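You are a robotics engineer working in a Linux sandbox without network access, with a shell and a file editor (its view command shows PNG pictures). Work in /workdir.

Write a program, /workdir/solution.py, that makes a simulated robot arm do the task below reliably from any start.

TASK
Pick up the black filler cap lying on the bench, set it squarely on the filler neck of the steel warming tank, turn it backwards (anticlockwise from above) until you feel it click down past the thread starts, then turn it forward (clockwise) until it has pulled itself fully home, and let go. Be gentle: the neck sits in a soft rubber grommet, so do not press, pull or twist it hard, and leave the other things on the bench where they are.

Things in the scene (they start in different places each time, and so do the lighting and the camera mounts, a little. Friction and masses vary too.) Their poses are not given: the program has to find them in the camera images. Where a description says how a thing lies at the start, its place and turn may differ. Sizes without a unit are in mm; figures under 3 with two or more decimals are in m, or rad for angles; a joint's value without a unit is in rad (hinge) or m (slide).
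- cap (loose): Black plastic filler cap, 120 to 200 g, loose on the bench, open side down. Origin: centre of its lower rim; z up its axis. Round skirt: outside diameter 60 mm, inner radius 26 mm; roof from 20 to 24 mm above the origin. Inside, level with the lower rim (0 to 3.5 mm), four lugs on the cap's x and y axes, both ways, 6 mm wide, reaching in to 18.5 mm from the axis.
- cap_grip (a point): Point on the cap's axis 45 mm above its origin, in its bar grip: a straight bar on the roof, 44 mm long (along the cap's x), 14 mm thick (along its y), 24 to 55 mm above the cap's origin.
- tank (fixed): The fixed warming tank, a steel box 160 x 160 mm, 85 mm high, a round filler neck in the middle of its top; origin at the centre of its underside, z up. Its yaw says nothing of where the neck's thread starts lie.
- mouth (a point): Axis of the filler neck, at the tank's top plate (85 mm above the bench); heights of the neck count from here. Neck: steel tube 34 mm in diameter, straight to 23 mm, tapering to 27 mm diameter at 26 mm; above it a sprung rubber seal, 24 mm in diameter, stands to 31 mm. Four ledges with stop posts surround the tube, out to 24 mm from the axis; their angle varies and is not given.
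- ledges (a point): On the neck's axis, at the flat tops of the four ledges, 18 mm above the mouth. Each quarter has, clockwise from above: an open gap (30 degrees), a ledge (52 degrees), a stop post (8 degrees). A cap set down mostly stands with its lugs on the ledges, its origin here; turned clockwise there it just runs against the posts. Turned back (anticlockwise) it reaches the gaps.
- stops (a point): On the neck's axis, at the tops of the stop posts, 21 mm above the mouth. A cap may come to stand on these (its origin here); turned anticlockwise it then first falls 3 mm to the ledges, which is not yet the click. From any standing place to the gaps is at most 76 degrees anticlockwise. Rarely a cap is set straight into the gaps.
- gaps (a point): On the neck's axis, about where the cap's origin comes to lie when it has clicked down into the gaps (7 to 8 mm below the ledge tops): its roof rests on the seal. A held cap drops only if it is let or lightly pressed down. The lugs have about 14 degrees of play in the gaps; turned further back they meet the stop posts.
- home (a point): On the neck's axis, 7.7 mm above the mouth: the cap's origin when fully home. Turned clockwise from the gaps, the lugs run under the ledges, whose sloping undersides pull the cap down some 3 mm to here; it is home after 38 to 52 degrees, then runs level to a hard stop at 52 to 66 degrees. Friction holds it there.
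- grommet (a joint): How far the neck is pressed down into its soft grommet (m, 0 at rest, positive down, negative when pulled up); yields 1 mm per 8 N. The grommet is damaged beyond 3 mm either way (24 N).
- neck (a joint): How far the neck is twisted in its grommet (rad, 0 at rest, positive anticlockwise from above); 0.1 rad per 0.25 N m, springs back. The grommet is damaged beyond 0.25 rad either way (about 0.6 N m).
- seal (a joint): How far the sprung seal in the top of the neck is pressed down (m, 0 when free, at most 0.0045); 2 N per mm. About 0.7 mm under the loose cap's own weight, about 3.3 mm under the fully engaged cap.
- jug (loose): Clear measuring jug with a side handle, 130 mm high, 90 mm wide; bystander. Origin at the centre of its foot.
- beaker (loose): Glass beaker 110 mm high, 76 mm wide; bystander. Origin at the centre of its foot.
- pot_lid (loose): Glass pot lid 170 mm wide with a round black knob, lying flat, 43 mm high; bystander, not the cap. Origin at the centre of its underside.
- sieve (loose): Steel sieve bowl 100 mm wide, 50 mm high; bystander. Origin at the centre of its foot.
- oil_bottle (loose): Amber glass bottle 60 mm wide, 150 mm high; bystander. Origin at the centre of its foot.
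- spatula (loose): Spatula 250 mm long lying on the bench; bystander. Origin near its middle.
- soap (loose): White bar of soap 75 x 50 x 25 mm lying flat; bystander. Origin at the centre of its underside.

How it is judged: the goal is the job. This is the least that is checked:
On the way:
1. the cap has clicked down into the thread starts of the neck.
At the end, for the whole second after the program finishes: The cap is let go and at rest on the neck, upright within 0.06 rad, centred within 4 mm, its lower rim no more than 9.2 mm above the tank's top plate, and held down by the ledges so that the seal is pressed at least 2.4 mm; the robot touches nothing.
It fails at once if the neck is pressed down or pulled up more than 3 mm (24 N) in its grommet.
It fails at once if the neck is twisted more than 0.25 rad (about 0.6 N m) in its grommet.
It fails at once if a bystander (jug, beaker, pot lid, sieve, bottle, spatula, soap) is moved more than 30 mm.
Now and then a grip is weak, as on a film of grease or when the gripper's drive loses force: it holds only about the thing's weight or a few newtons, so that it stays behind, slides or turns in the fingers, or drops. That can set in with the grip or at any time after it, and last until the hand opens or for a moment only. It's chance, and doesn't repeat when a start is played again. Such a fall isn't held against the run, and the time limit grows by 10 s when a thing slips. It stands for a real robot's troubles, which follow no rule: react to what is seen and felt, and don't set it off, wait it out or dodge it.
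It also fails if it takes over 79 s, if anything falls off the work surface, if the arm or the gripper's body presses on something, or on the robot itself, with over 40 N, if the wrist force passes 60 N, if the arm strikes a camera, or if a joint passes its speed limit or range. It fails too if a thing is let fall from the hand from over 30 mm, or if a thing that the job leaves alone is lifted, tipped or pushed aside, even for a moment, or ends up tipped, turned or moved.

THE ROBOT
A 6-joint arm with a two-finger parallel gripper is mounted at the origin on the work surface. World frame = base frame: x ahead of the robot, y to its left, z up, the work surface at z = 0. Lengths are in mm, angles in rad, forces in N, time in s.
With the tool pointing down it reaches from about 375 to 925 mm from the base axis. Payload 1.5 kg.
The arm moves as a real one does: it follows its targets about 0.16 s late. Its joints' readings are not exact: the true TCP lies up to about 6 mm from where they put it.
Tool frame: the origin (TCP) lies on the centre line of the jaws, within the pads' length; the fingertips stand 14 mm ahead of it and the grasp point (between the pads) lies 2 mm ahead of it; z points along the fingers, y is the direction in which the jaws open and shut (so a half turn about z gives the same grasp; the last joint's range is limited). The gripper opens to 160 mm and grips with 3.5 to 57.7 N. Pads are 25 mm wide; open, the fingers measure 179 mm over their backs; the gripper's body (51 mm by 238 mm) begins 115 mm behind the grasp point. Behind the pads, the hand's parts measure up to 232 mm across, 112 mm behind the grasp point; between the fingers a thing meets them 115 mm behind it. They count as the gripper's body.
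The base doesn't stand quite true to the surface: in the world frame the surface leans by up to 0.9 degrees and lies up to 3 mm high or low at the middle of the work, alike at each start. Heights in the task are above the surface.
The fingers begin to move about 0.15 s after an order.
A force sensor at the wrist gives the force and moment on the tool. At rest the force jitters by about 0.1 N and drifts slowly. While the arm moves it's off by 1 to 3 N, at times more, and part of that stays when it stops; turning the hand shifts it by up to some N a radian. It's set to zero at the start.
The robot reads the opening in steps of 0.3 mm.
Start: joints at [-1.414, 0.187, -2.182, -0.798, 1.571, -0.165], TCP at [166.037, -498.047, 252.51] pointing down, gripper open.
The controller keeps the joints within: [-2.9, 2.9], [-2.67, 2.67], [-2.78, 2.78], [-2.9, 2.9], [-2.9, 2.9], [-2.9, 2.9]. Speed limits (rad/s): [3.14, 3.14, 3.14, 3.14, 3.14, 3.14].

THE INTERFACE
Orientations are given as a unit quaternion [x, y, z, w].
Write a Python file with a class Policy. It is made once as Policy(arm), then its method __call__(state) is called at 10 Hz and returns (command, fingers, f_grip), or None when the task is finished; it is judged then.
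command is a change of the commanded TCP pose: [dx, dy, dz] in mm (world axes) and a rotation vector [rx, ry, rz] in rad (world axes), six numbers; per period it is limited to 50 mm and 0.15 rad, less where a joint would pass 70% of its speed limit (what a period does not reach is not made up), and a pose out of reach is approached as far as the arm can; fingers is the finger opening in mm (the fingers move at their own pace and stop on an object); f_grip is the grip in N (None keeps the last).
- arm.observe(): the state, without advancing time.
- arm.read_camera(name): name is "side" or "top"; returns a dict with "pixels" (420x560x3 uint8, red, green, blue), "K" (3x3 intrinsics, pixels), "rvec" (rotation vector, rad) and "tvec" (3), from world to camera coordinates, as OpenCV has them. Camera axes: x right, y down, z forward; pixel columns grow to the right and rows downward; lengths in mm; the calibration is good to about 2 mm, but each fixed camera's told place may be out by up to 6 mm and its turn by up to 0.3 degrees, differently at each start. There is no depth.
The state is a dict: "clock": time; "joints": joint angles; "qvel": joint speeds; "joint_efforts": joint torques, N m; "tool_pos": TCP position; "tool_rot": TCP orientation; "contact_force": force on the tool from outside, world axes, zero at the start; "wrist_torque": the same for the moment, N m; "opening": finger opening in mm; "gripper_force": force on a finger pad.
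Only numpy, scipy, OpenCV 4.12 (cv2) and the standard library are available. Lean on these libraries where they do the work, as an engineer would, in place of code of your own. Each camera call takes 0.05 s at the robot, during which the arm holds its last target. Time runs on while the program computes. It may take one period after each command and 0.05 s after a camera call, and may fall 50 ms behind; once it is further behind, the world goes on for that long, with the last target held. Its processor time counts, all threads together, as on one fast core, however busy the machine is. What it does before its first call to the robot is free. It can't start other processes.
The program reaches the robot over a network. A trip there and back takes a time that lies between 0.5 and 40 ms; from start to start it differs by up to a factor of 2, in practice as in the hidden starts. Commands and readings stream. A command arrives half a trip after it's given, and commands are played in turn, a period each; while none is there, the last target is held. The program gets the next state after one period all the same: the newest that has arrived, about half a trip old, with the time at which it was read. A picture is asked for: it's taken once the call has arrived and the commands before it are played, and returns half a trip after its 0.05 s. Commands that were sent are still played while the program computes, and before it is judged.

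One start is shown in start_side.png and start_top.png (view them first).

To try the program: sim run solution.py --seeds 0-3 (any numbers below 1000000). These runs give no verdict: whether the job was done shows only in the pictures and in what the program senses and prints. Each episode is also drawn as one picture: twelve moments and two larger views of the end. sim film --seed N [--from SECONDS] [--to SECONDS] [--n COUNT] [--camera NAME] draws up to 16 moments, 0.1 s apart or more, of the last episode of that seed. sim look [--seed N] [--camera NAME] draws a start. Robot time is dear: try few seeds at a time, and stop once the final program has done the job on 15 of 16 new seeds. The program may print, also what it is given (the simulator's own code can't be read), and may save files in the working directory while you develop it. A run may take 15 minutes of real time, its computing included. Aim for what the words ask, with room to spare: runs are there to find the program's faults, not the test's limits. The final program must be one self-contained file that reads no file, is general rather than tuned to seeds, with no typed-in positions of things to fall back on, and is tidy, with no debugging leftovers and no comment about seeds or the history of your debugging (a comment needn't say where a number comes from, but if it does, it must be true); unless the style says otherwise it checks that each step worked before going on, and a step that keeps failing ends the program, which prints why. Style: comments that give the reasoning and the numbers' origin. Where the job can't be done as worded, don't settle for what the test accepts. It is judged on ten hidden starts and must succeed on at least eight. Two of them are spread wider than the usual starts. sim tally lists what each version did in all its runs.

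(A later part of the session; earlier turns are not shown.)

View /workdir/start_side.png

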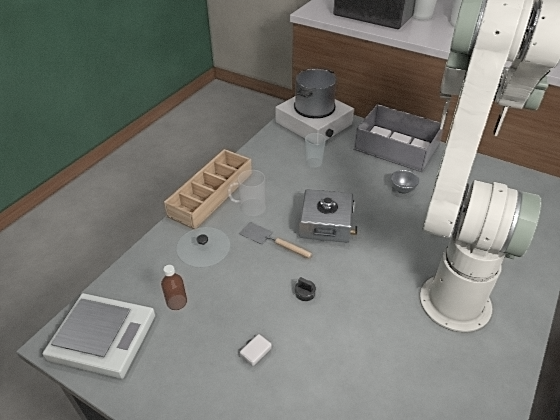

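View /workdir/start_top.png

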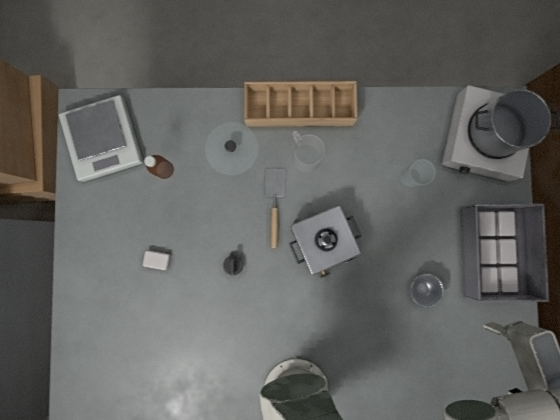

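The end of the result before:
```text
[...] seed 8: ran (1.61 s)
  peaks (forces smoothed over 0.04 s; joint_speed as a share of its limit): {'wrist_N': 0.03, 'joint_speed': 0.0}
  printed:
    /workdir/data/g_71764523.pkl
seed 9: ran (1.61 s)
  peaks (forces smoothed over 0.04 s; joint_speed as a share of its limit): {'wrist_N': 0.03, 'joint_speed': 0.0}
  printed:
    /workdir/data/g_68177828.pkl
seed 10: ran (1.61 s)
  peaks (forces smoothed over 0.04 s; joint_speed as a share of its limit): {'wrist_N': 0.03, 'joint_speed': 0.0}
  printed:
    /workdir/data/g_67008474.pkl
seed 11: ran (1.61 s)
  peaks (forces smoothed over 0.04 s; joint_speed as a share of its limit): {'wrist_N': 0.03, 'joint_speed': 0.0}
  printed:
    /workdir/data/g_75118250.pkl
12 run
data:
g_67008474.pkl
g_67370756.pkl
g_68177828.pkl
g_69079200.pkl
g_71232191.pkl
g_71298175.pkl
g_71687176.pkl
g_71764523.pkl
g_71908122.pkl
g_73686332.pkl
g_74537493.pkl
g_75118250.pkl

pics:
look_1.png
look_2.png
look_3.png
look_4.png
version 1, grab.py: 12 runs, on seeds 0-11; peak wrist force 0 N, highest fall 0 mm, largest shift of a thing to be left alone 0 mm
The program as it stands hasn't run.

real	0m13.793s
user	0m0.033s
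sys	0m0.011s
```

```bash
cd /workdir; i=0; for n in 71687176 71232191 71298175 69079200 74537493 67370756 71908122 73686332 71764523 68177828 67008474 75118250; do mv data/g_$n.pkl data/s$i.pkl; i=$((i+1)); done
cat > v1.py <<'E'
import pickle,numpy as np,cv2
D=[pickle.load(open(f'data/s{i}.pkl','rb')) for i in range(12)]
for n in('top','side'):
    im=[d[n][0]['pixels'][...,::-1] for d in D]
    cv2.imwrite(f'm_{n}.png',np.vstack([np.hstack(im[i*3:i*3+3]) for i in range(4)]))
    for d in D:
        c=d[n][0];R=cv2.Rodrigues(c['rvec'])[0];print(n,(-R.T@c['tvec']).round(0),c['K'][0,0].round(1),c['K'][:2,2].round(1),np.std(c['pixels']*1.-d[n][1]['pixels']).round(2), d['st']['tool_pos'].round(1))
E
python3 v1.py
```

View /workdir/m_top.png

View /workdir/m_side.png

```text
top [ 473.   23. 1225.] 402.0 [282.9 209.5] 2.47 [ 165.7 -496.   248.4]
top [ 455.   33. 1246.] 402.0 [282.9 209.5] 2.43 [ 165.7 -496.   248.4]
top [ 466.   50. 1253.] 402.0 [282.9 209.5] 2.44 [ 165.7 -496.   248.4]
top [ 480.   34. 1252.] 402.0 [282.9 209.5] 2.53 [ 165.7 -496.   248.4]
top [ 457.   21. 1247.] 402.0 [282.9 209.5] 2.28 [ 165.7 -496.   248.4]
top [ 467.   44. 1236.] 402.0 [282.9 209.5] 2.6 [ 165.7 -496.   248.4]
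top [ 494.   18. 1239.] 402.0 [282.9 209.5] 2.39 [ 165.7 -496.   248.4]
top [ 454.   24. 1229.] 402.0 [282.9 209.5] 2.32 [ 165.7 -496.   248.4]
top [ 486.   41. 1243.] 402.0 [282.9 209.5] 2.57 [ 165.7 -496.   248.4]
top [ 466.   33. 1250.] 402.0 [282.9 209.5] 2.56 [ 165.7 -496.   248.4]
top [ 493.   26. 1255.] 402.0 [282.9 209.5] 2.56 [ 165.7 -496.   248.4]
top [ 463.   25. 1256.] 402.0 [282.9 209.5] 2.33 [ 165.7 -496.   248.4]
side [ -20.  960. 1148.] 495.3 [280.7 215.6] 2.93 [ 165.7 -496.   248.4]
side [ -20.  974. 1163.] 495.3 [280.7 215.6] 3.54 [ 165.7 -496.   248.4]
side [ -24.  977. 1185.] 495.3 [280.7 215.6] 2.98 [ 165.7 -496.   248.4]
side [ -40.  983. 1148.] 495.3 [280.7 215.6] 2.94 [ 165.7 -496.   248.4]
side [  -5.  946. 1178.] 495.3 [280.7 215.6] 2.69 [ 165.7 -496.   248.4]
side [ -38.  972. 1167.] 495.3 [280.7 215.6] 2.79 [ 165.7 -496.   248.4]
side [ -19.  962. 1161.] 495.3 [280.7 215.6] 3.54 [ 165.7 -496.   248.4]
side [ -37.  956. 1167.] 495.3 [280.7 215.6] 3.11 [ 165.7 -496.   248.4]
side [  -6.  962. 1187.] 495.3 [280.7 215.6] 3.12 [ 165.7 -496.   248.4]
side [  -7.  976. 1171.] 495.3 [280.7 215.6] 2.92 [ 165.7 -496.   248.4]
side [  -5.  980. 1185.] 495.3 [280.7 215.6] 2.9 [ 165.7 -496.   248.4]
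side [ -13.  958. 1190.] 495.3 [280.7 215.6] 2.86 [ 165.7 -496.   248.4]
```

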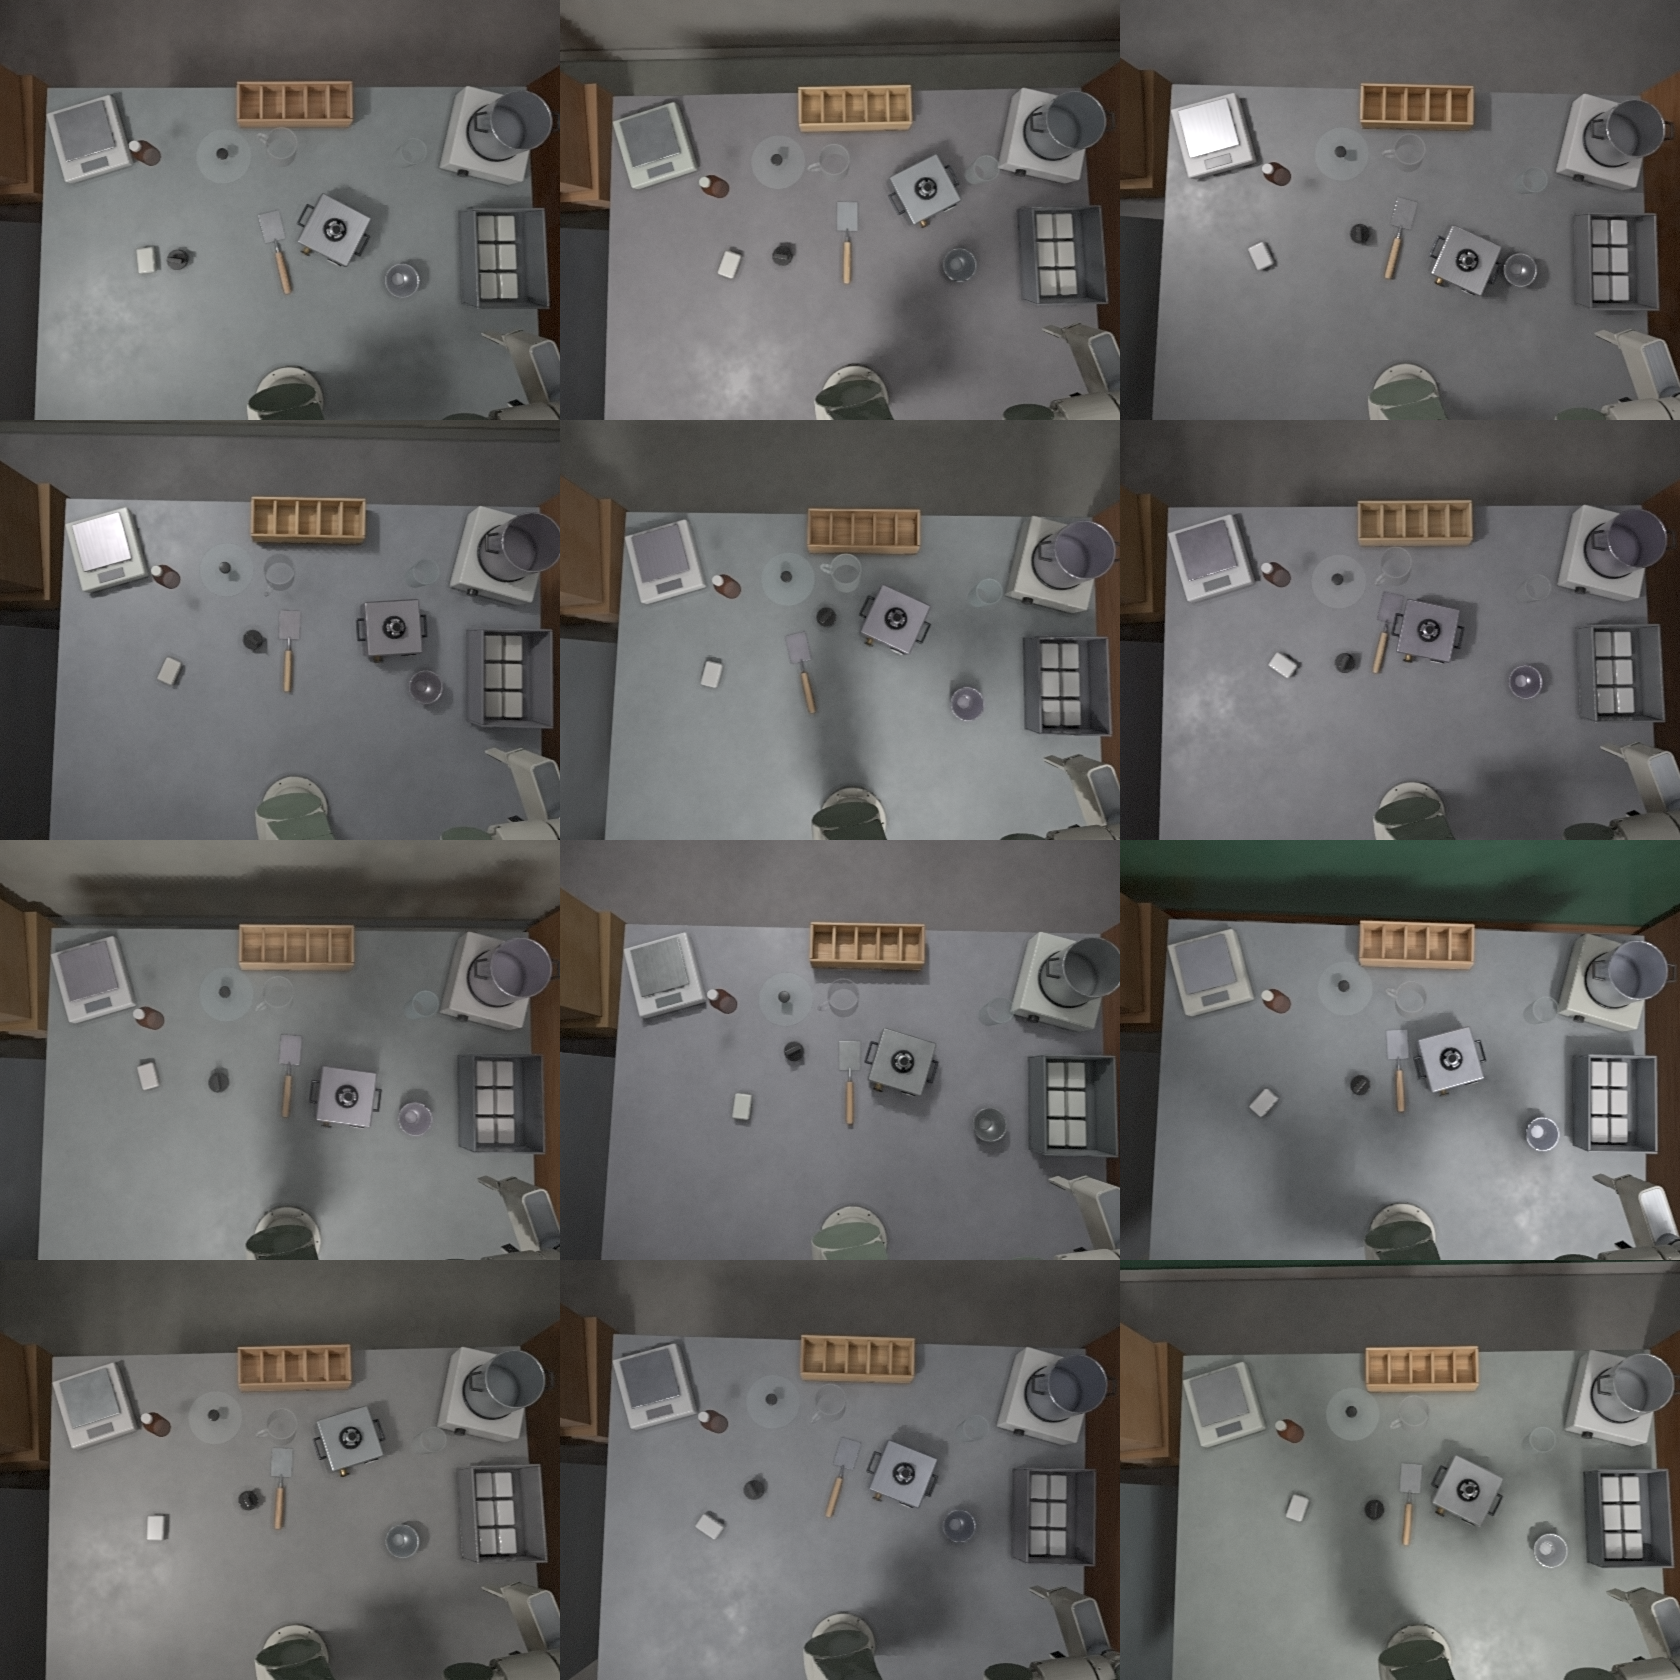

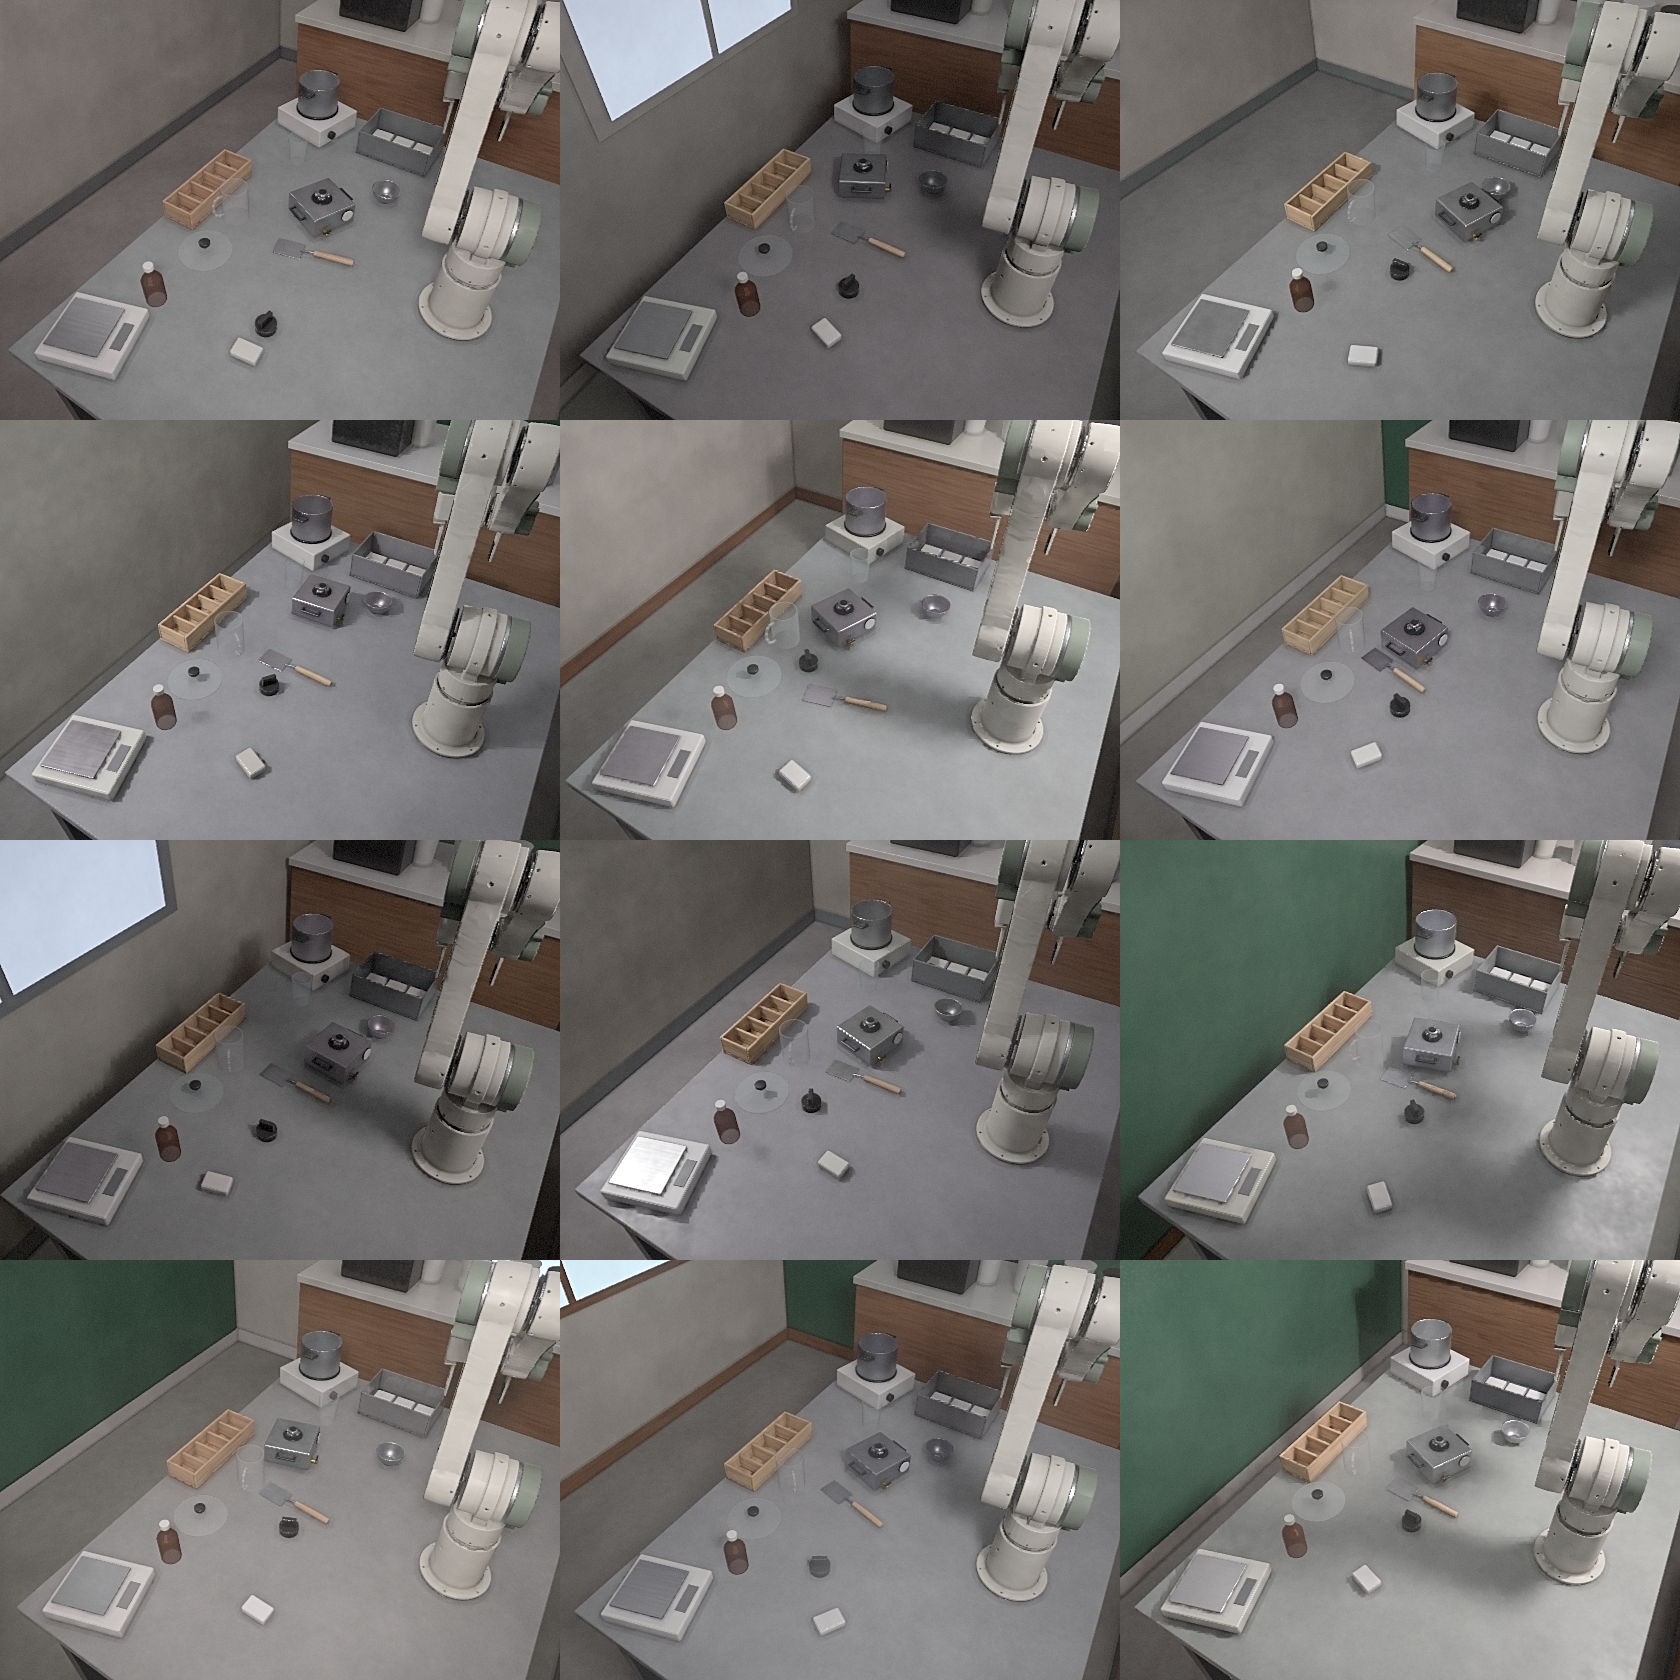

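```bash
cd /workdir; cat > v2.py <<'E'
import pickle,numpy as np,cv2
D=[pickle.load(open(f'data/s{i}.pkl','rb')) for i in range(12)]
cap=[(178,259),(782,254),(1360,233),(253,639),(826,617),(1345,662),(219,1080),(794,1052),(1360,1085),(248,1499),(754,1489),(1374,1509)]
tank=[(335,230),(926,188),(1467,260),(394,627),(896,618),(1430,630),(347,1097),(903,1061),(1451,1058),(350,1437),(904,1473),(1468,1490)]
def bp(c,uv,z):
    R=cv2.Rodrigues(c['rvec'])[0];o=-R.T@c['tvec'];d=R.T@np.linalg.solve(c['K'],[*uv,1]);return o+d*(z-o[2])/d[2]
def pr(c,p): return cv2.projectPoints(np.array([p]),c['rvec'],c['tvec'],c['K'],None)[0].ravel()
rows=[]
for i,d in enumerate(D):
    r=[]
    for uv,z,w in((cap[i],25,40),(tank[i],90,40)):
        P=bp(d['top'][0],(uv[0]%560,uv[1]%420),z);print(i,P.round(0))
        for n in('top','side'):
            im=np.mean([c['pixels'] for c in d[n]],0).astype(np.float32)
            q=pr(d[n][0],P)
            r.append(cv2.resize(cv2.getRectSubPix(im,(w,w),tuple(np.round(q)+.5)),(240,240),interpolation=cv2.INTER_CUBIC)[...,::-1]*1.6)
    rows.append(np.hstack(r))
cv2.imwrite('z.png',np.hstack([np.vstack(rows[:6]),np.vstack(rows[6:])]).clip(0,255).astype(np.uint8))
E
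python3 v2.py
```

View /workdir/z.png

```text
0 [422. 328.  25.]
0 [ 503. -130.   90.]
1 [430. 216.  25.]
1 [ 613. -213.   90.]
2 [494. 146.  25.]
2 [ 419. -169.   90.]
3 [514. 134.  25.]
3 [ 556. -278.   90.]
4 [609.  93.  25.]
4 [ 600. -114.   90.]
5 [459. 194.  25.]
5 [547. -57.  90.]
6 [474. 207.  25.]
6 [ 431. -168.   90.]
7 [552. 189.  25.]
7 [ 530. -130.   90.]
8 [449. 133.  25.]
8 [ 535. -131.   90.]
9 [486. 132.  25.]
9 [ 658. -174.   90.]
10 [473. 285.  25.]
10 [ 532. -161.   90.]
11 [442. 128.  25.]
11 [ 496. -150.   90.]
```

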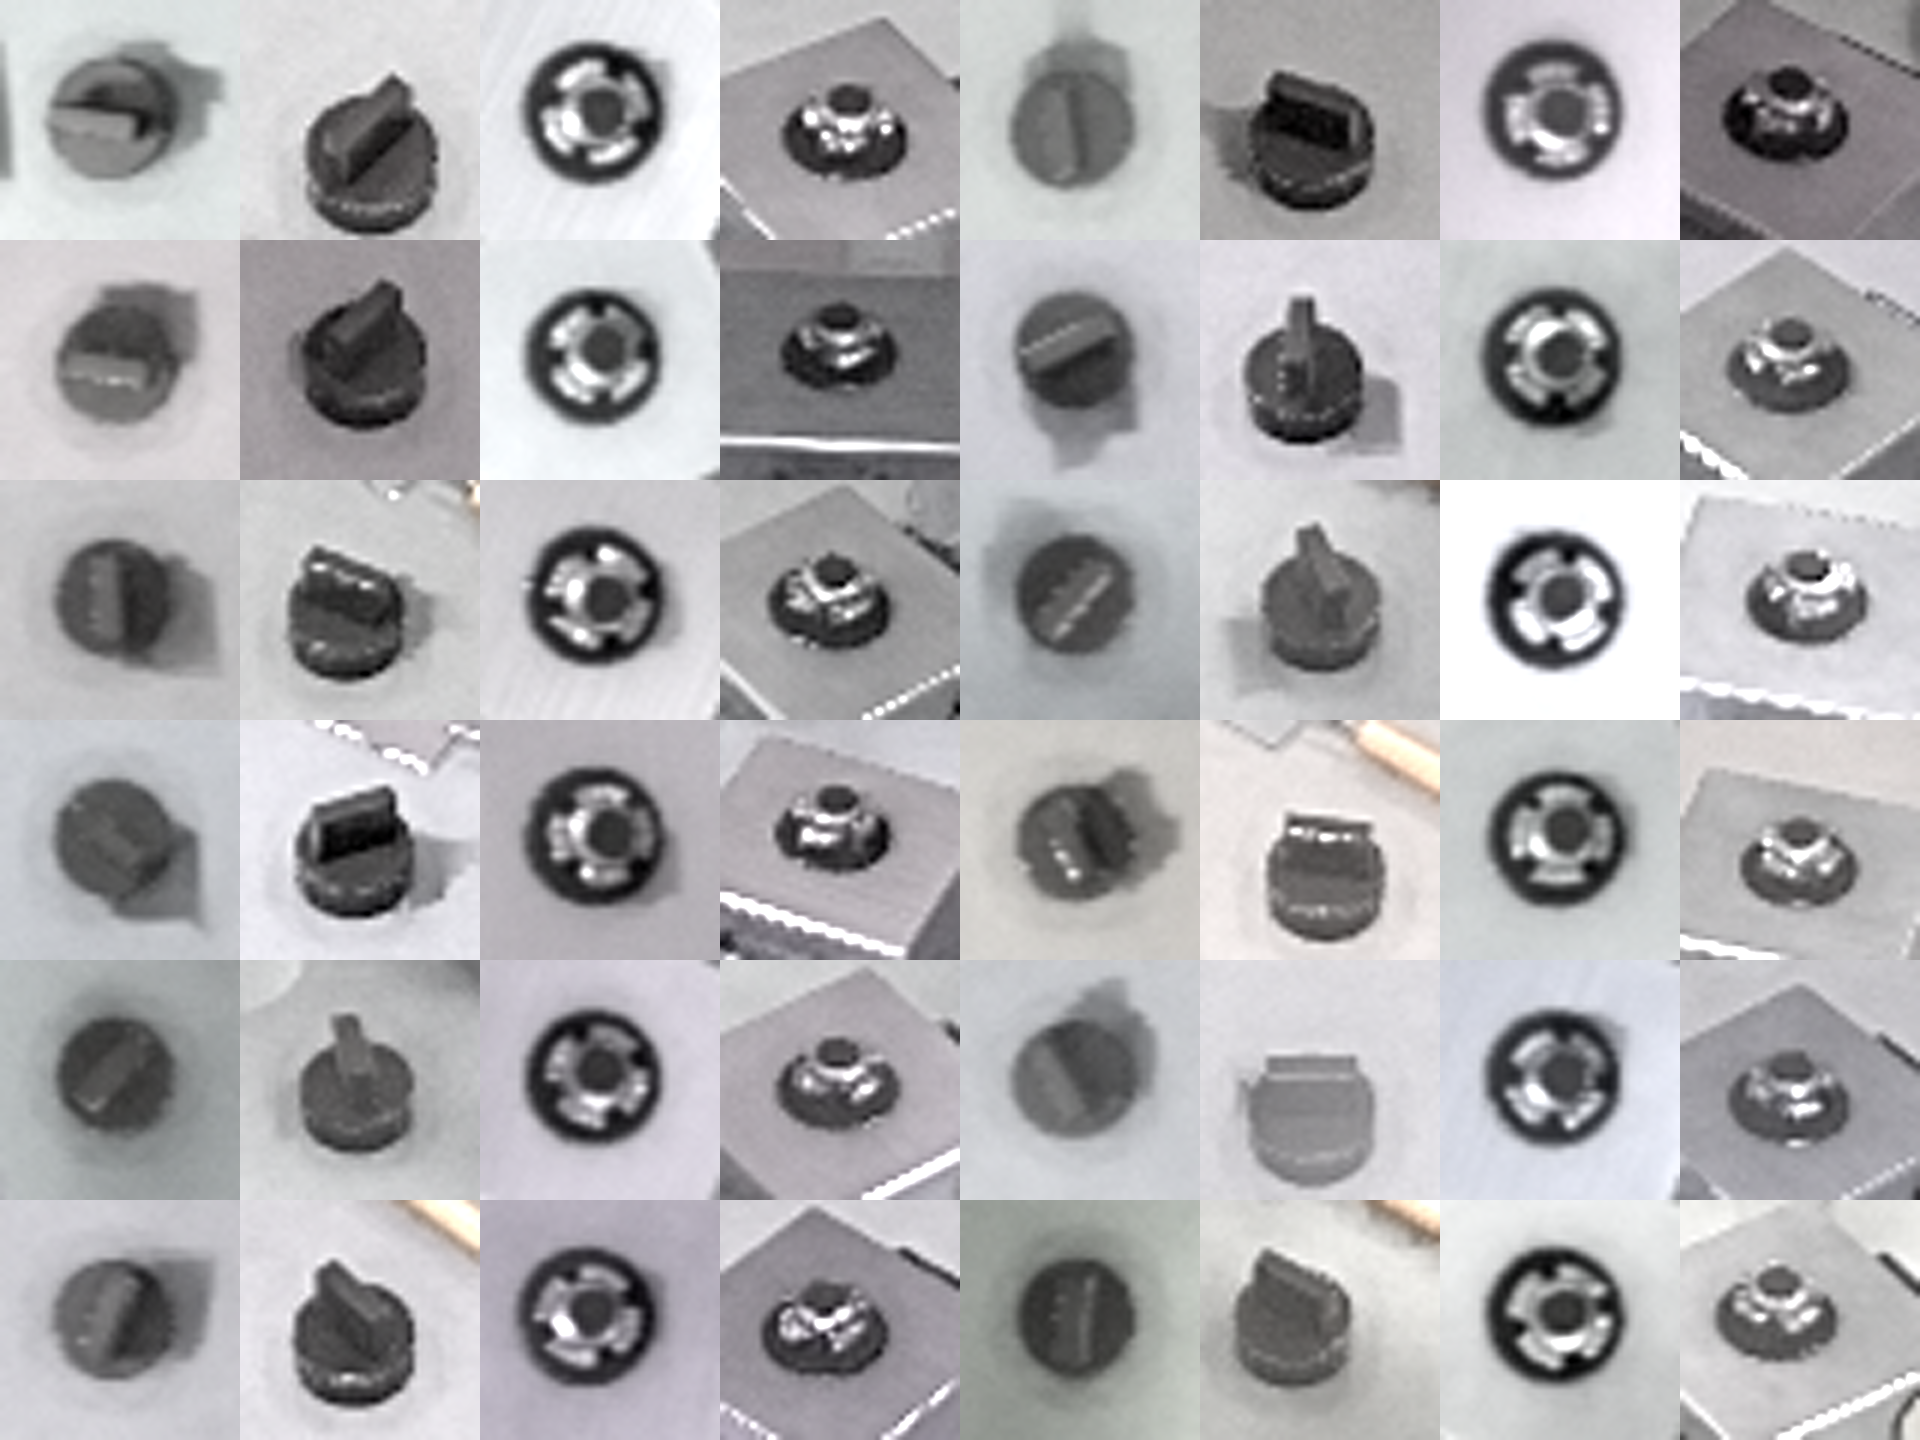

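```bash
cd /workdir; cat > vis.py <<'E'
import cv2
import numpy as np
from scipy import ndimage, optimize
from scipy.spatial.transform import Rotation

DEG = np.pi / 180

# Sizes from the task's description (mm).
SKIRT_R, ROOF_Z = 30.0, 24.0
BAR_LENGTH, BAR_THICKNESS, BAR_TOP = 44.0, 14.0, 55.0
PLATE_Z = 85.0                      # tank top above the bench
LEDGE_Z, SEAL_Z = 18.0, 31.0        # above the tank top
SEAL_R = 12.0
GROMMET_R = 32.5                    # the black ring round the neck, measured in the top picture


def ring(radius, n=48):
    """n points on a level circle about the origin."""
    a = np.arange(n) * 2 * np.pi / n
    return radius * np.column_stack([np.cos(a), np.sin(a), np.zeros(n)])


def nearest(angle, to, period):
    """The angle that is equivalent to `angle` and lies nearest `to`."""
    return to + (angle - to + period / 2) % period - period / 2


class View:
    """One camera's picture, with its geometry."""

    def __init__(self, arm, name):
        # The cap is black and some 20 pixels wide: average three frames against the noise.
        shots = [arm.read_camera(name) for _ in range(3)]
        self.rgb = np.mean([s["pixels"] for s in shots], axis=0).astype(np.float32)
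        # In the brightest channel black stays dark, but the amber bottle does not.
        self.grey = self.rgb.max(axis=2)
        self.K = np.asarray(shots[0]["K"], float)
        self.R = Rotation.from_rotvec(np.ravel(shots[0]["rvec"])).as_matrix()
        self.centre = -self.R.T @ np.ravel(shots[0]["tvec"])

    def project(self, points):
        p = (np.asarray(points) - self.centre) @ (self.K @ self.R).T
        return p[..., :2] / p[..., 2:]

    def on_plane(self, pixel, z):
        """The point at height z that is seen at this pixel."""
        ray = self.R.T @ np.linalg.solve(self.K, [*pixel, 1.0])
        return self.centre + ray * (z - self.centre[2]) / ray[2]

    def at_pixels(self, uv):
        return ndimage.map_coordinates(self.grey, [uv[..., 1], uv[..., 0]], order=1, mode="nearest")

    def at_points(self, points):
        return self.at_pixels(self.project(points))

    def edge_score(self, uv, normals):
        """How well an outline, dark inside, fits. The square root makes a whole faint outline
        count for more than a piece of a strong one, such as a shadow's."""
        outer, inner = self.at_pixels(uv + 0.8 * normals), self.at_pixels(uv - 0.8 * normals)
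        step = (outer - inner) / (outer.mean(axis=-1, keepdims=True) + 10)
        return np.mean(step / np.sqrt(np.abs(step) + 0.02), axis=-1)

    def best_shift(self, uv, normals, reach, pitch):
        """Slide an outline over a grid of pixel shifts; returns the best score and its shift."""
        s = np.arange(-reach, reach + pitch / 2, pitch)
        shifts = np.stack(np.meshgrid(s, s), axis=-1).reshape(-1, 1, 2)
        scores = self.edge_score(uv + shifts, normals)
        return scores.max(), shifts[scores.argmax(), 0]

    def fit_shift(self, uv, normals, reach):
        """The same, from coarse to a tenth of a pixel."""
        shift = np.zeros(2)
        for span, pitch in ((reach, 1.0), (0.6, 0.3), (0.2, 0.1)):
            score, step = self.best_shift(uv + shift, normals, span, pitch)
            shift += step
        return score, shift

    def outline(self, *solids):
        """Pixels, one apart, and outward normals along the joint outline of convex solids."""
        hulls = [cv2.convexHull(self.project(s).astype(np.float32))[:, 0] for s in solids]
        pixels, normals = [], []
        for hull in hulls:
            sides = np.roll(hull, -1, axis=0) - hull
            lengths = np.linalg.norm(sides, axis=1)
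            starts = np.cumsum(lengths) - lengths
            run = np.arange(0.5, lengths.sum())
            k = np.searchsorted(starts, run) - 1
            along = sides[k] / lengths[k, None]
            for p, t in zip(hull[k] + along * (run - starts[k])[:, None], along):
                if all(h is hull or cv2.pointPolygonTest(h, tuple(p), False) < 0 for h in hulls):
                    pixels.append(p)
                    normals.append((t[1], -t[0]))
        return np.array(pixels), np.array(normals)

    def dark_rounds(self, radius, z, count):
        """The likeliest places, within the arm's reach, of a dark round edge at height z."""
        pitch = 3.0                 # mm: about one pixel of the top camera
        x, y = np.meshgrid(np.arange(100, 925, pitch), np.arange(-750, 750, pitch), indexing="ij")
        grid = np.stack([x, y, np.full_like(x, z)], axis=-1)
        plan = np.log(self.at_points(grid) + 10)

        def moved(offset):
            return np.roll(plan, tuple(-np.round(offset[:2] / pitch).astype(int)), axis=(0, 1))

        steps = [moved(d * (radius + 5)) - moved(d * (radius - 5)) for d in ring(1.0, 24)]
        # Clipped, so that the edge has to go all the way round to score well.
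        score = np.clip(steps, -0.3, 0.3).mean(axis=0) + 0.05 * np.mean(steps, axis=0)
        score[(np.hypot(x, y) < 300) | (np.hypot(x, y) > 925)] = -1
        peaks = score == ndimage.maximum_filter(score, size=15)
        return grid[peaks][np.argsort(-score[peaks])[:count]]


def cap_solids(origin, yaw):
    """Corner points of the upright cap's skirt and of its bar."""
    skirt = np.vstack([ring(SKIRT_R), ring(SKIRT_R) + [0, 0, ROOF_Z]])
    bar = [(x * BAR_LENGTH, y * BAR_THICKNESS, z)
           for x in (-0.5, 0.5) for y in (-0.5, 0.5) for z in (ROOF_Z, BAR_TOP)]
    return origin + skirt, origin + Rotation.from_euler("z", yaw).apply(bar)


def fit_cap(top, side, origin):
    """Fit an upright cap near `origin`: its place from above, its turn from the side, where
    the bar stands out against the bench. Returns (score, origin, yaw)."""
    top_score, shift = top.fit_shift(*top.outline(cap_solids(origin, 0)[0]), reach=3)
    origin = top.on_plane(top.project(origin) + shift, origin[2])
    # The two cameras may disagree by some 20 mm, which is 7 pixels.
    yaws = np.arange(0, 180, 15) * DEG
    fits = [side.fit_shift(*side.outline(*cap_solids(origin, a)), reach=7) for a in yaws]
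    k = np.argmax([score for score, _ in fits])

    def misfit(yaw):
        uv, normals = side.outline(*cap_solids(origin, yaw))
        return -side.fit_shift(uv + fits[k][1], normals, reach=1)[0]

    best = optimize.minimize_scalar(misfit, bounds=(yaws[k] - 15 * DEG, yaws[k] + 15 * DEG),
                                    options={"xatol": DEG})
    return (top_score, -best.fun, fits[k][1]), origin, best.x


def find_neck(top):
    out=[]
    for guess in top.dark_rounds(GROMMET_R, PLATE_Z, 5):
        score, shift = top.fit_shift(*top.outline(guess + ring(GROMMET_R)), reach=2)
        mouth = top.on_plane(top.project(guess) + shift, PLATE_Z)
        rubber = np.median(top.at_points(mouth + ring(GROMMET_R - 4)))
        plate = np.median(top.at_points(mouth + ring(50)))
        path = ring(21.0, 72)
        steel = top.at_points(mouth + [0, 0, LEDGE_Z] + path)
        wave = np.fft.rfft(steel)[4] / len(steel)
        out.append((score, mouth, np.angle(-wave.conjugate()) / 4, steel.mean()/rubber, plate/rubber, abs(wave)/steel.std()))
    return out
E
cat > v3.py <<'E'
import pickle,time
from vis import *
np.set_printoptions(precision=2,suppress=True)
class A:
    def __init__(s,d): s.d=d;s.i=0
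    def read_camera(s,n): s.i+=1;return s.d[n][s.i%3]
T=[]
for i in range(12):
    a=A(pickle.load(open(f'data/s{i}.pkl','rb')));t=time.process_time()
    top,side=View(a,'top'),View(a,'side')
    print('seed',i);F=[]
    for g in top.dark_rounds(30,12,4):
        g[2]=0;f=fit_cap(top,side,g);F.append(f)
        ins=np.concatenate([top.at_points(f[1]+[0,0,24]+ring(r)) for r in(6,14,22)]);out=np.median(top.at_points(f[1]+ring(42)))
        print('  cap',np.array(f[0][:2]),f[0][2],f[1],round(f[2]/DEG),(np.percentile(ins,80)/out).round(2))
    N=find_neck(top)
    for n in N[:3]: print('  neck',n[0].round(2),n[1],round(n[2]/DEG),np.array(n[3:]))
    n=max(N,key=lambda n:n[0]);print('  R',[ (r,top.fit_shift(*top.outline(n[1]+ring(r)),1)[0].round(3).item()) for r in(31,32,33,34)],time.process_time()-t)
    f=max(F,key=lambda f:f[0][1])
    def crop(v,uv):
        c=np.round(uv.mean(0)).astype(int)-20
        im=cv2.resize((v.rgb[c[1]:c[1]+40,c[0]:c[0]+40,::-1]*1.5).clip(0,255).astype(np.uint8),None,fx=6,fy=6,interpolation=cv2.INTER_CUBIC)
        for p in uv: cv2.circle(im,tuple(((p-c+.5)*6).astype(int)),1,(0,0,255),-1)
        return im
    S=cap_solids(f[1],f[2])
    T.append(np.hstack([crop(top,np.vstack([top.outline(S[0])[0],top.outline(S[1][1::2])[0]])),crop(side,side.outline(*S)[0]+f[0][2]),
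      crop(top,np.vstack([top.project(n[1]+ring(32.5)),top.project(n[1]+[0,0,31]+ring(12,12)),top.project(n[1]+[0,0,18]+Rotation.from_euler('z',n[2]).apply(ring(21,4)))]))]))
cv2.imwrite('z.png',np.hstack([np.vstack(T[:6]),np.vstack(T[6:])]))
E
python3 v3.py
```

View /workdir/z.png

```text
seed 0
  cap [0.52 0.68] [2.9 3.3] [421.  333.3   0. ] 77 0.67
  cap [0.23 0.26] [-3.8  2.1] [ 446.15 -229.82    0.  ] 141 0.79
  cap [0.19 0.31] [1.1 1.6] [ 296.88 -730.7     0.  ] 59 0.98
  cap [0.21 0.34] [-0.7 -7.8] [ 507.99 -163.22    0.  ] 122 0.84
  neck 0.75 [ 505.   -128.72   85.  ] -21 [2.75 4.33 0.57]
  neck 0.41 [426.23 314.47  85.  ] -8 [0.86 1.64 0.11]
  neck 0.35 [723.12 400.26  85.  ] -31 [0.98 1.7  0.21]
  R [(31, 0.7289999723434448), (32, 0.7559999823570251), (33, 0.7429999709129333), (34, 0.6990000009536743)] 0.42272907400000004
seed 1
  cap [0.52 0.69] [ 0.3 -1.8] [425.86 217.22   0.  ] 77 0.63
  cap [0.47 0.44] [ 1.4 -3.7] [637.95 414.32   0.  ] 168 0.76
  cap [0.25 0.34] [ 2.5 -1.2] [ 296.63 -722.16    0.  ] 47 0.92
  cap [0.61 0.31] [-1.3 -7.7] [ 623.65 -227.95    0.  ] 124 0.87
  neck 0.73 [ 613.6  -212.44   85.  ] 4 [2.22 3.81 0.48]
  neck 0.41 [431.71 203.7   85.  ] -30 [0.79 1.8  0.12]
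  neck 0.37 [627.41 393.    85.  ] 24 [1.06 1.66 0.23]
  R [(31, 0.7179999947547913), (32, 0.7329999804496765), (33, 0.7160000205039978), (34, 0.671999990940094)] 0.2708360569999999
seed 2
  cap [0.58 0.68] [-1.4  1.2] [493.31 147.32   0.  ] 3 0.57
  cap [0.56 0.5 ] [-0.6 -0.5] [668.45 397.08   0.  ] 78 0.61
  cap [0.33 0.2 ] [-4.9 -5.8] [882.36 -90.2    0.  ] 8 0.79
  cap [0.29 0.21] [7.8 7.8] [ 882.64 -159.64    0.  ] 95 0.77
  neck 0.76 [ 418.56 -169.84   85.  ] 16 [3.09 4.88 0.47]
  neck 0.42 [489.75 137.53  85.  ] -17 [0.72 1.94 0.09]
  neck 0.43 [657.7  378.28  85.  ] 17 [1.11 2.12 0.29]
  R [(31, 0.7319999933242798), (32, 0.7599999904632568), (33, 0.7450000047683716), (34, 0.7039999961853027)] 0.24262207999999985
seed 3
  cap [0.56 0.69] [-0.5  0.4] [513.1  135.49   0.  ] 54 0.48
  cap [0.26 0.34] [-1.8 -3.6] [ 665.73 -570.63    0.  ] 78 0.78
  cap [0.53 0.46] [ 0.2 -1. ] [697.28 400.59  -0.  ] 59 0.7
  cap [0.47 0.33] [ 2.2 -4.9] [ 561.69 -299.73    0.  ] 35 0.9
  neck 0.72 [ 556.68 -279.31   85.  ] 44 [2.48 3.78 0.44]
  neck 0.41 [508.41 127.77  85.  ] -35 [0.8  2.02 0.25]
  neck 0.43 [685.6  380.44  85.  ] 19 [1.01 1.88 0.17]
  R [(31, 0.656000018119812), (32, 0.7099999785423279), (33, 0.7200000286102295), (34, 0.6959999799728394)] 0.23991980700000015
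seed 4
  cap [0.56 0.62] [0.9 1. ] [610.31  93.01   0.  ] 136 0.55
  cap [0.44 0.4 ] [ 1.7 -0.1] [697.3 394.6   0. ] 151 0.8
  cap [0.32 0.32] [-7.8 -4.1] [ 298.8  -723.05    0.  ] 72 0.97
  cap [0.29 0.32] [-7.3 -6.1] [ 295.65 -708.92    0.  ] 76 0.61
  neck 0.75 [ 600.4  -113.13   85.  ] 23 [2.64 4.86 0.6 ]
  neck 0.39 [599.85  87.94  85.  ] 6 [0.65 1.6  0.3 ]
  neck 0.33 [549.68 728.05  85.  ] -3 [0.91 1.81 0.09]
  R [(31, 0.7509999871253967), (32, 0.7620000243186951), (33, 0.7390000224113464), (34, 0.6859999895095825)] 0.2330949010000003
seed 5
  cap [0.55 0.7 ] [-0.4  1.4] [457.54 196.8    0.  ] 162 0.58
  cap [0.5  0.44] [-0.4  0.6] [723.07 393.92   0.  ] 47 0.73
  cap [0.26 0.27] [-2.4 -7.3] [560.93 -77.74   0.  ] 22 0.79
  cap [0.26 0.18] [-3.2  7.8] [ 492.08 -158.      0.  ] 73 0.7
  neck 0.7 [547.31 -52.85  85.  ] 23 [2.35 3.5  0.56]
  neck 0.38 [460.01 182.17  85.  ] -25 [0.76 1.83 0.12]
  neck 0.4 [708.99 374.43  85.  ] 7 [1.03 1.77 0.23]
  R [(31, 0.6629999876022339), (32, 0.7009999752044678), (33, 0.699999988079071), (34, 0.6700000166893005)] 0.2478919580000003
seed 6
  cap [0.52 0.69] [-1.6  0.7] [468.07 210.9    0.  ] 9 0.58
  cap [0.26 0.34] [-5.9 -3.6] [ 528.99 -737.07    0.  ] 129 0.86
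  cap [0.43 0.47] [-1.8 -1.1] [657.37 414.91   0.  ] 18 0.8
  cap [0.28 0.28] [ 2.8 -3.9] [ 297.66 -734.63    0.  ] 149 0.87
  neck 0.69 [ 433.56 -167.14   85.  ] -38 [2.23 3.35 0.56]
  neck 0.4 [473.29 200.23  85.  ] 26 [0.86 1.75 0.24]
  neck 0.33 [560.83 724.66  85.  ] -17 [0.99 2.28 0.09]
  R [(31, 0.6460000276565552), (32, 0.6859999895095825), (33, 0.6890000104904175), (34, 0.6570000052452087)] 0.24082108200000008
seed 7
  cap [0.57 0.71] [-1.   1.8] [556.33 191.4    0.  ] 120 0.55
  cap [0.28 0.35] [0.6 0.6] [ 671.73 -512.49    0.  ] 145 0.62
  cap [0.3  0.36] [-7.8 -2.1] [ 534.73 -734.61    0.  ] 67 0.88
  cap [0.34 0.26] [-2.2 -5.9] [ 517.81 -139.21    0.  ] 47 0.69
  neck 0.73 [ 530.01 -129.03   85.  ] 0 [2.37 3.61 0.56]
  neck 0.4 [546.61 181.14  85.  ] 12 [0.67 1.8  0.01]
  neck 0.33 [548.63 726.92  85.  ] 1 [0.96 2.16 0.2 ]
  R [(31, 0.7020000219345093), (32, 0.7310000061988831), (33, 0.7210000157356262), (34, 0.6790000200271606)] 0.24013098100000008
seed 8
  cap [0.58 0.62] [ 1.5 -0.2] [449.84 134.75   0.  ] 140 0.62
  cap [0.38 0.4 ] [ 1.7 -1. ] [693.32 385.81   0.  ] 79 0.82
  cap [0.25 0.23] [ 3.9 -7.7] [503.41 -36.39   0.  ] 165 0.87
  cap [0.29 0.29] [-6.2 -7.8] [ 295.6  -714.05    0.  ] 124 0.64
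  neck 0.77 [ 533.14 -131.11   85.  ] -11 [3.05 4.53 0.57]
  neck 0.37 [450.78 126.14  85.  ] 3 [0.63 1.5  0.33]
  neck 0.27 [682.83 367.46  85.  ] 17 [1.17 1.51 0.28]
  R [(31, 0.7300000190734863), (32, 0.7649999856948853), (33, 0.7580000162124634), (34, 0.7170000076293945)] 0.24764836400000023
seed 9
  cap [0.55 0.64] [0.4 4.7] [483.03 133.47   0.  ] 24 0.52
  cap [0.5  0.43] [1.6 3.8] [720.03 404.37   0.  ] 56 0.71
  cap [0.54 0.32] [ 5.  -0.6] [ 670.3  -188.89    0.  ] 85 0.86
  cap [0.22 0.37] [-0.3 -4.3] [ 678.81 -215.33    0.  ] 115 0.9
  neck 0.74 [ 657.74 -175.52   85.  ] 41 [2.58 4.17 0.52]
  neck 0.39 [484.27 122.    85.  ] 2 [0.73 1.75 0.12]
  neck 0.4 [705.7 384.   85. ] 12 [1.04 1.85 0.16]
  R [(31, 0.6930000185966492), (32, 0.7350000143051147), (33, 0.7350000143051147), (34, 0.703000009059906)] 0.25280824599999985
seed 10
  cap [0.52 0.51] [-0.3  4.1] [471.99 288.31   0.  ] 33 0.59
  cap [0.23 0.27] [ 6.3 -2.1] [ 300.  -725.1    0. ] 101 0.93
  cap [0.48 0.41] [0.1 2.8] [674.93 409.51   0.  ] 72 0.71
  cap [0.2  0.27] [-2.2  0.2] [ 529.21 -728.22    0.  ] 10 0.94
  neck 0.71 [ 531.68 -160.84   85.  ] -4 [2.15 3.61 0.56]
  neck 0.4 [475.51 271.96  85.  ] 12 [0.8  1.73 0.09]
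  neck 0.38 [664.86 387.91  85.  ] 26 [1.04 1.7  0.22]
  R [(31, 0.7059999704360962), (32, 0.7170000076293945), (33, 0.6980000138282776), (34, 0.652999997138977)] 0.24180020999999963
seed 11
  cap [0.6  0.59] [-3.6 -1. ] [441.48 128.69   0.  ] -4 0.55
  cap [0.3  0.27] [-6.6 -5.3] [ 297.41 -720.58    0.  ] 41 0.69
  cap [0.27 0.32] [-4.9 -2.6] [ 521.99 -735.84    0.  ] 4 0.79
  cap [0.37 0.39] [-3.4 -2.5] [681.69 382.9    0.  ] 56 0.88
  neck 0.77 [ 496.87 -150.31   85.  ] 15 [3.71 5.77 0.54]
  neck 0.39 [440.55 121.84  85.  ] 33 [0.64 1.67 0.24]
  neck 0.29 [669.7 363.   85. ] 15 [1.11 1.45 0.27]
  R [(31, 0.7549999952316284), (32, 0.7799999713897705), (33, 0.7609999775886536), (34, 0.7149999737739563)] 0.2455095199999997
```

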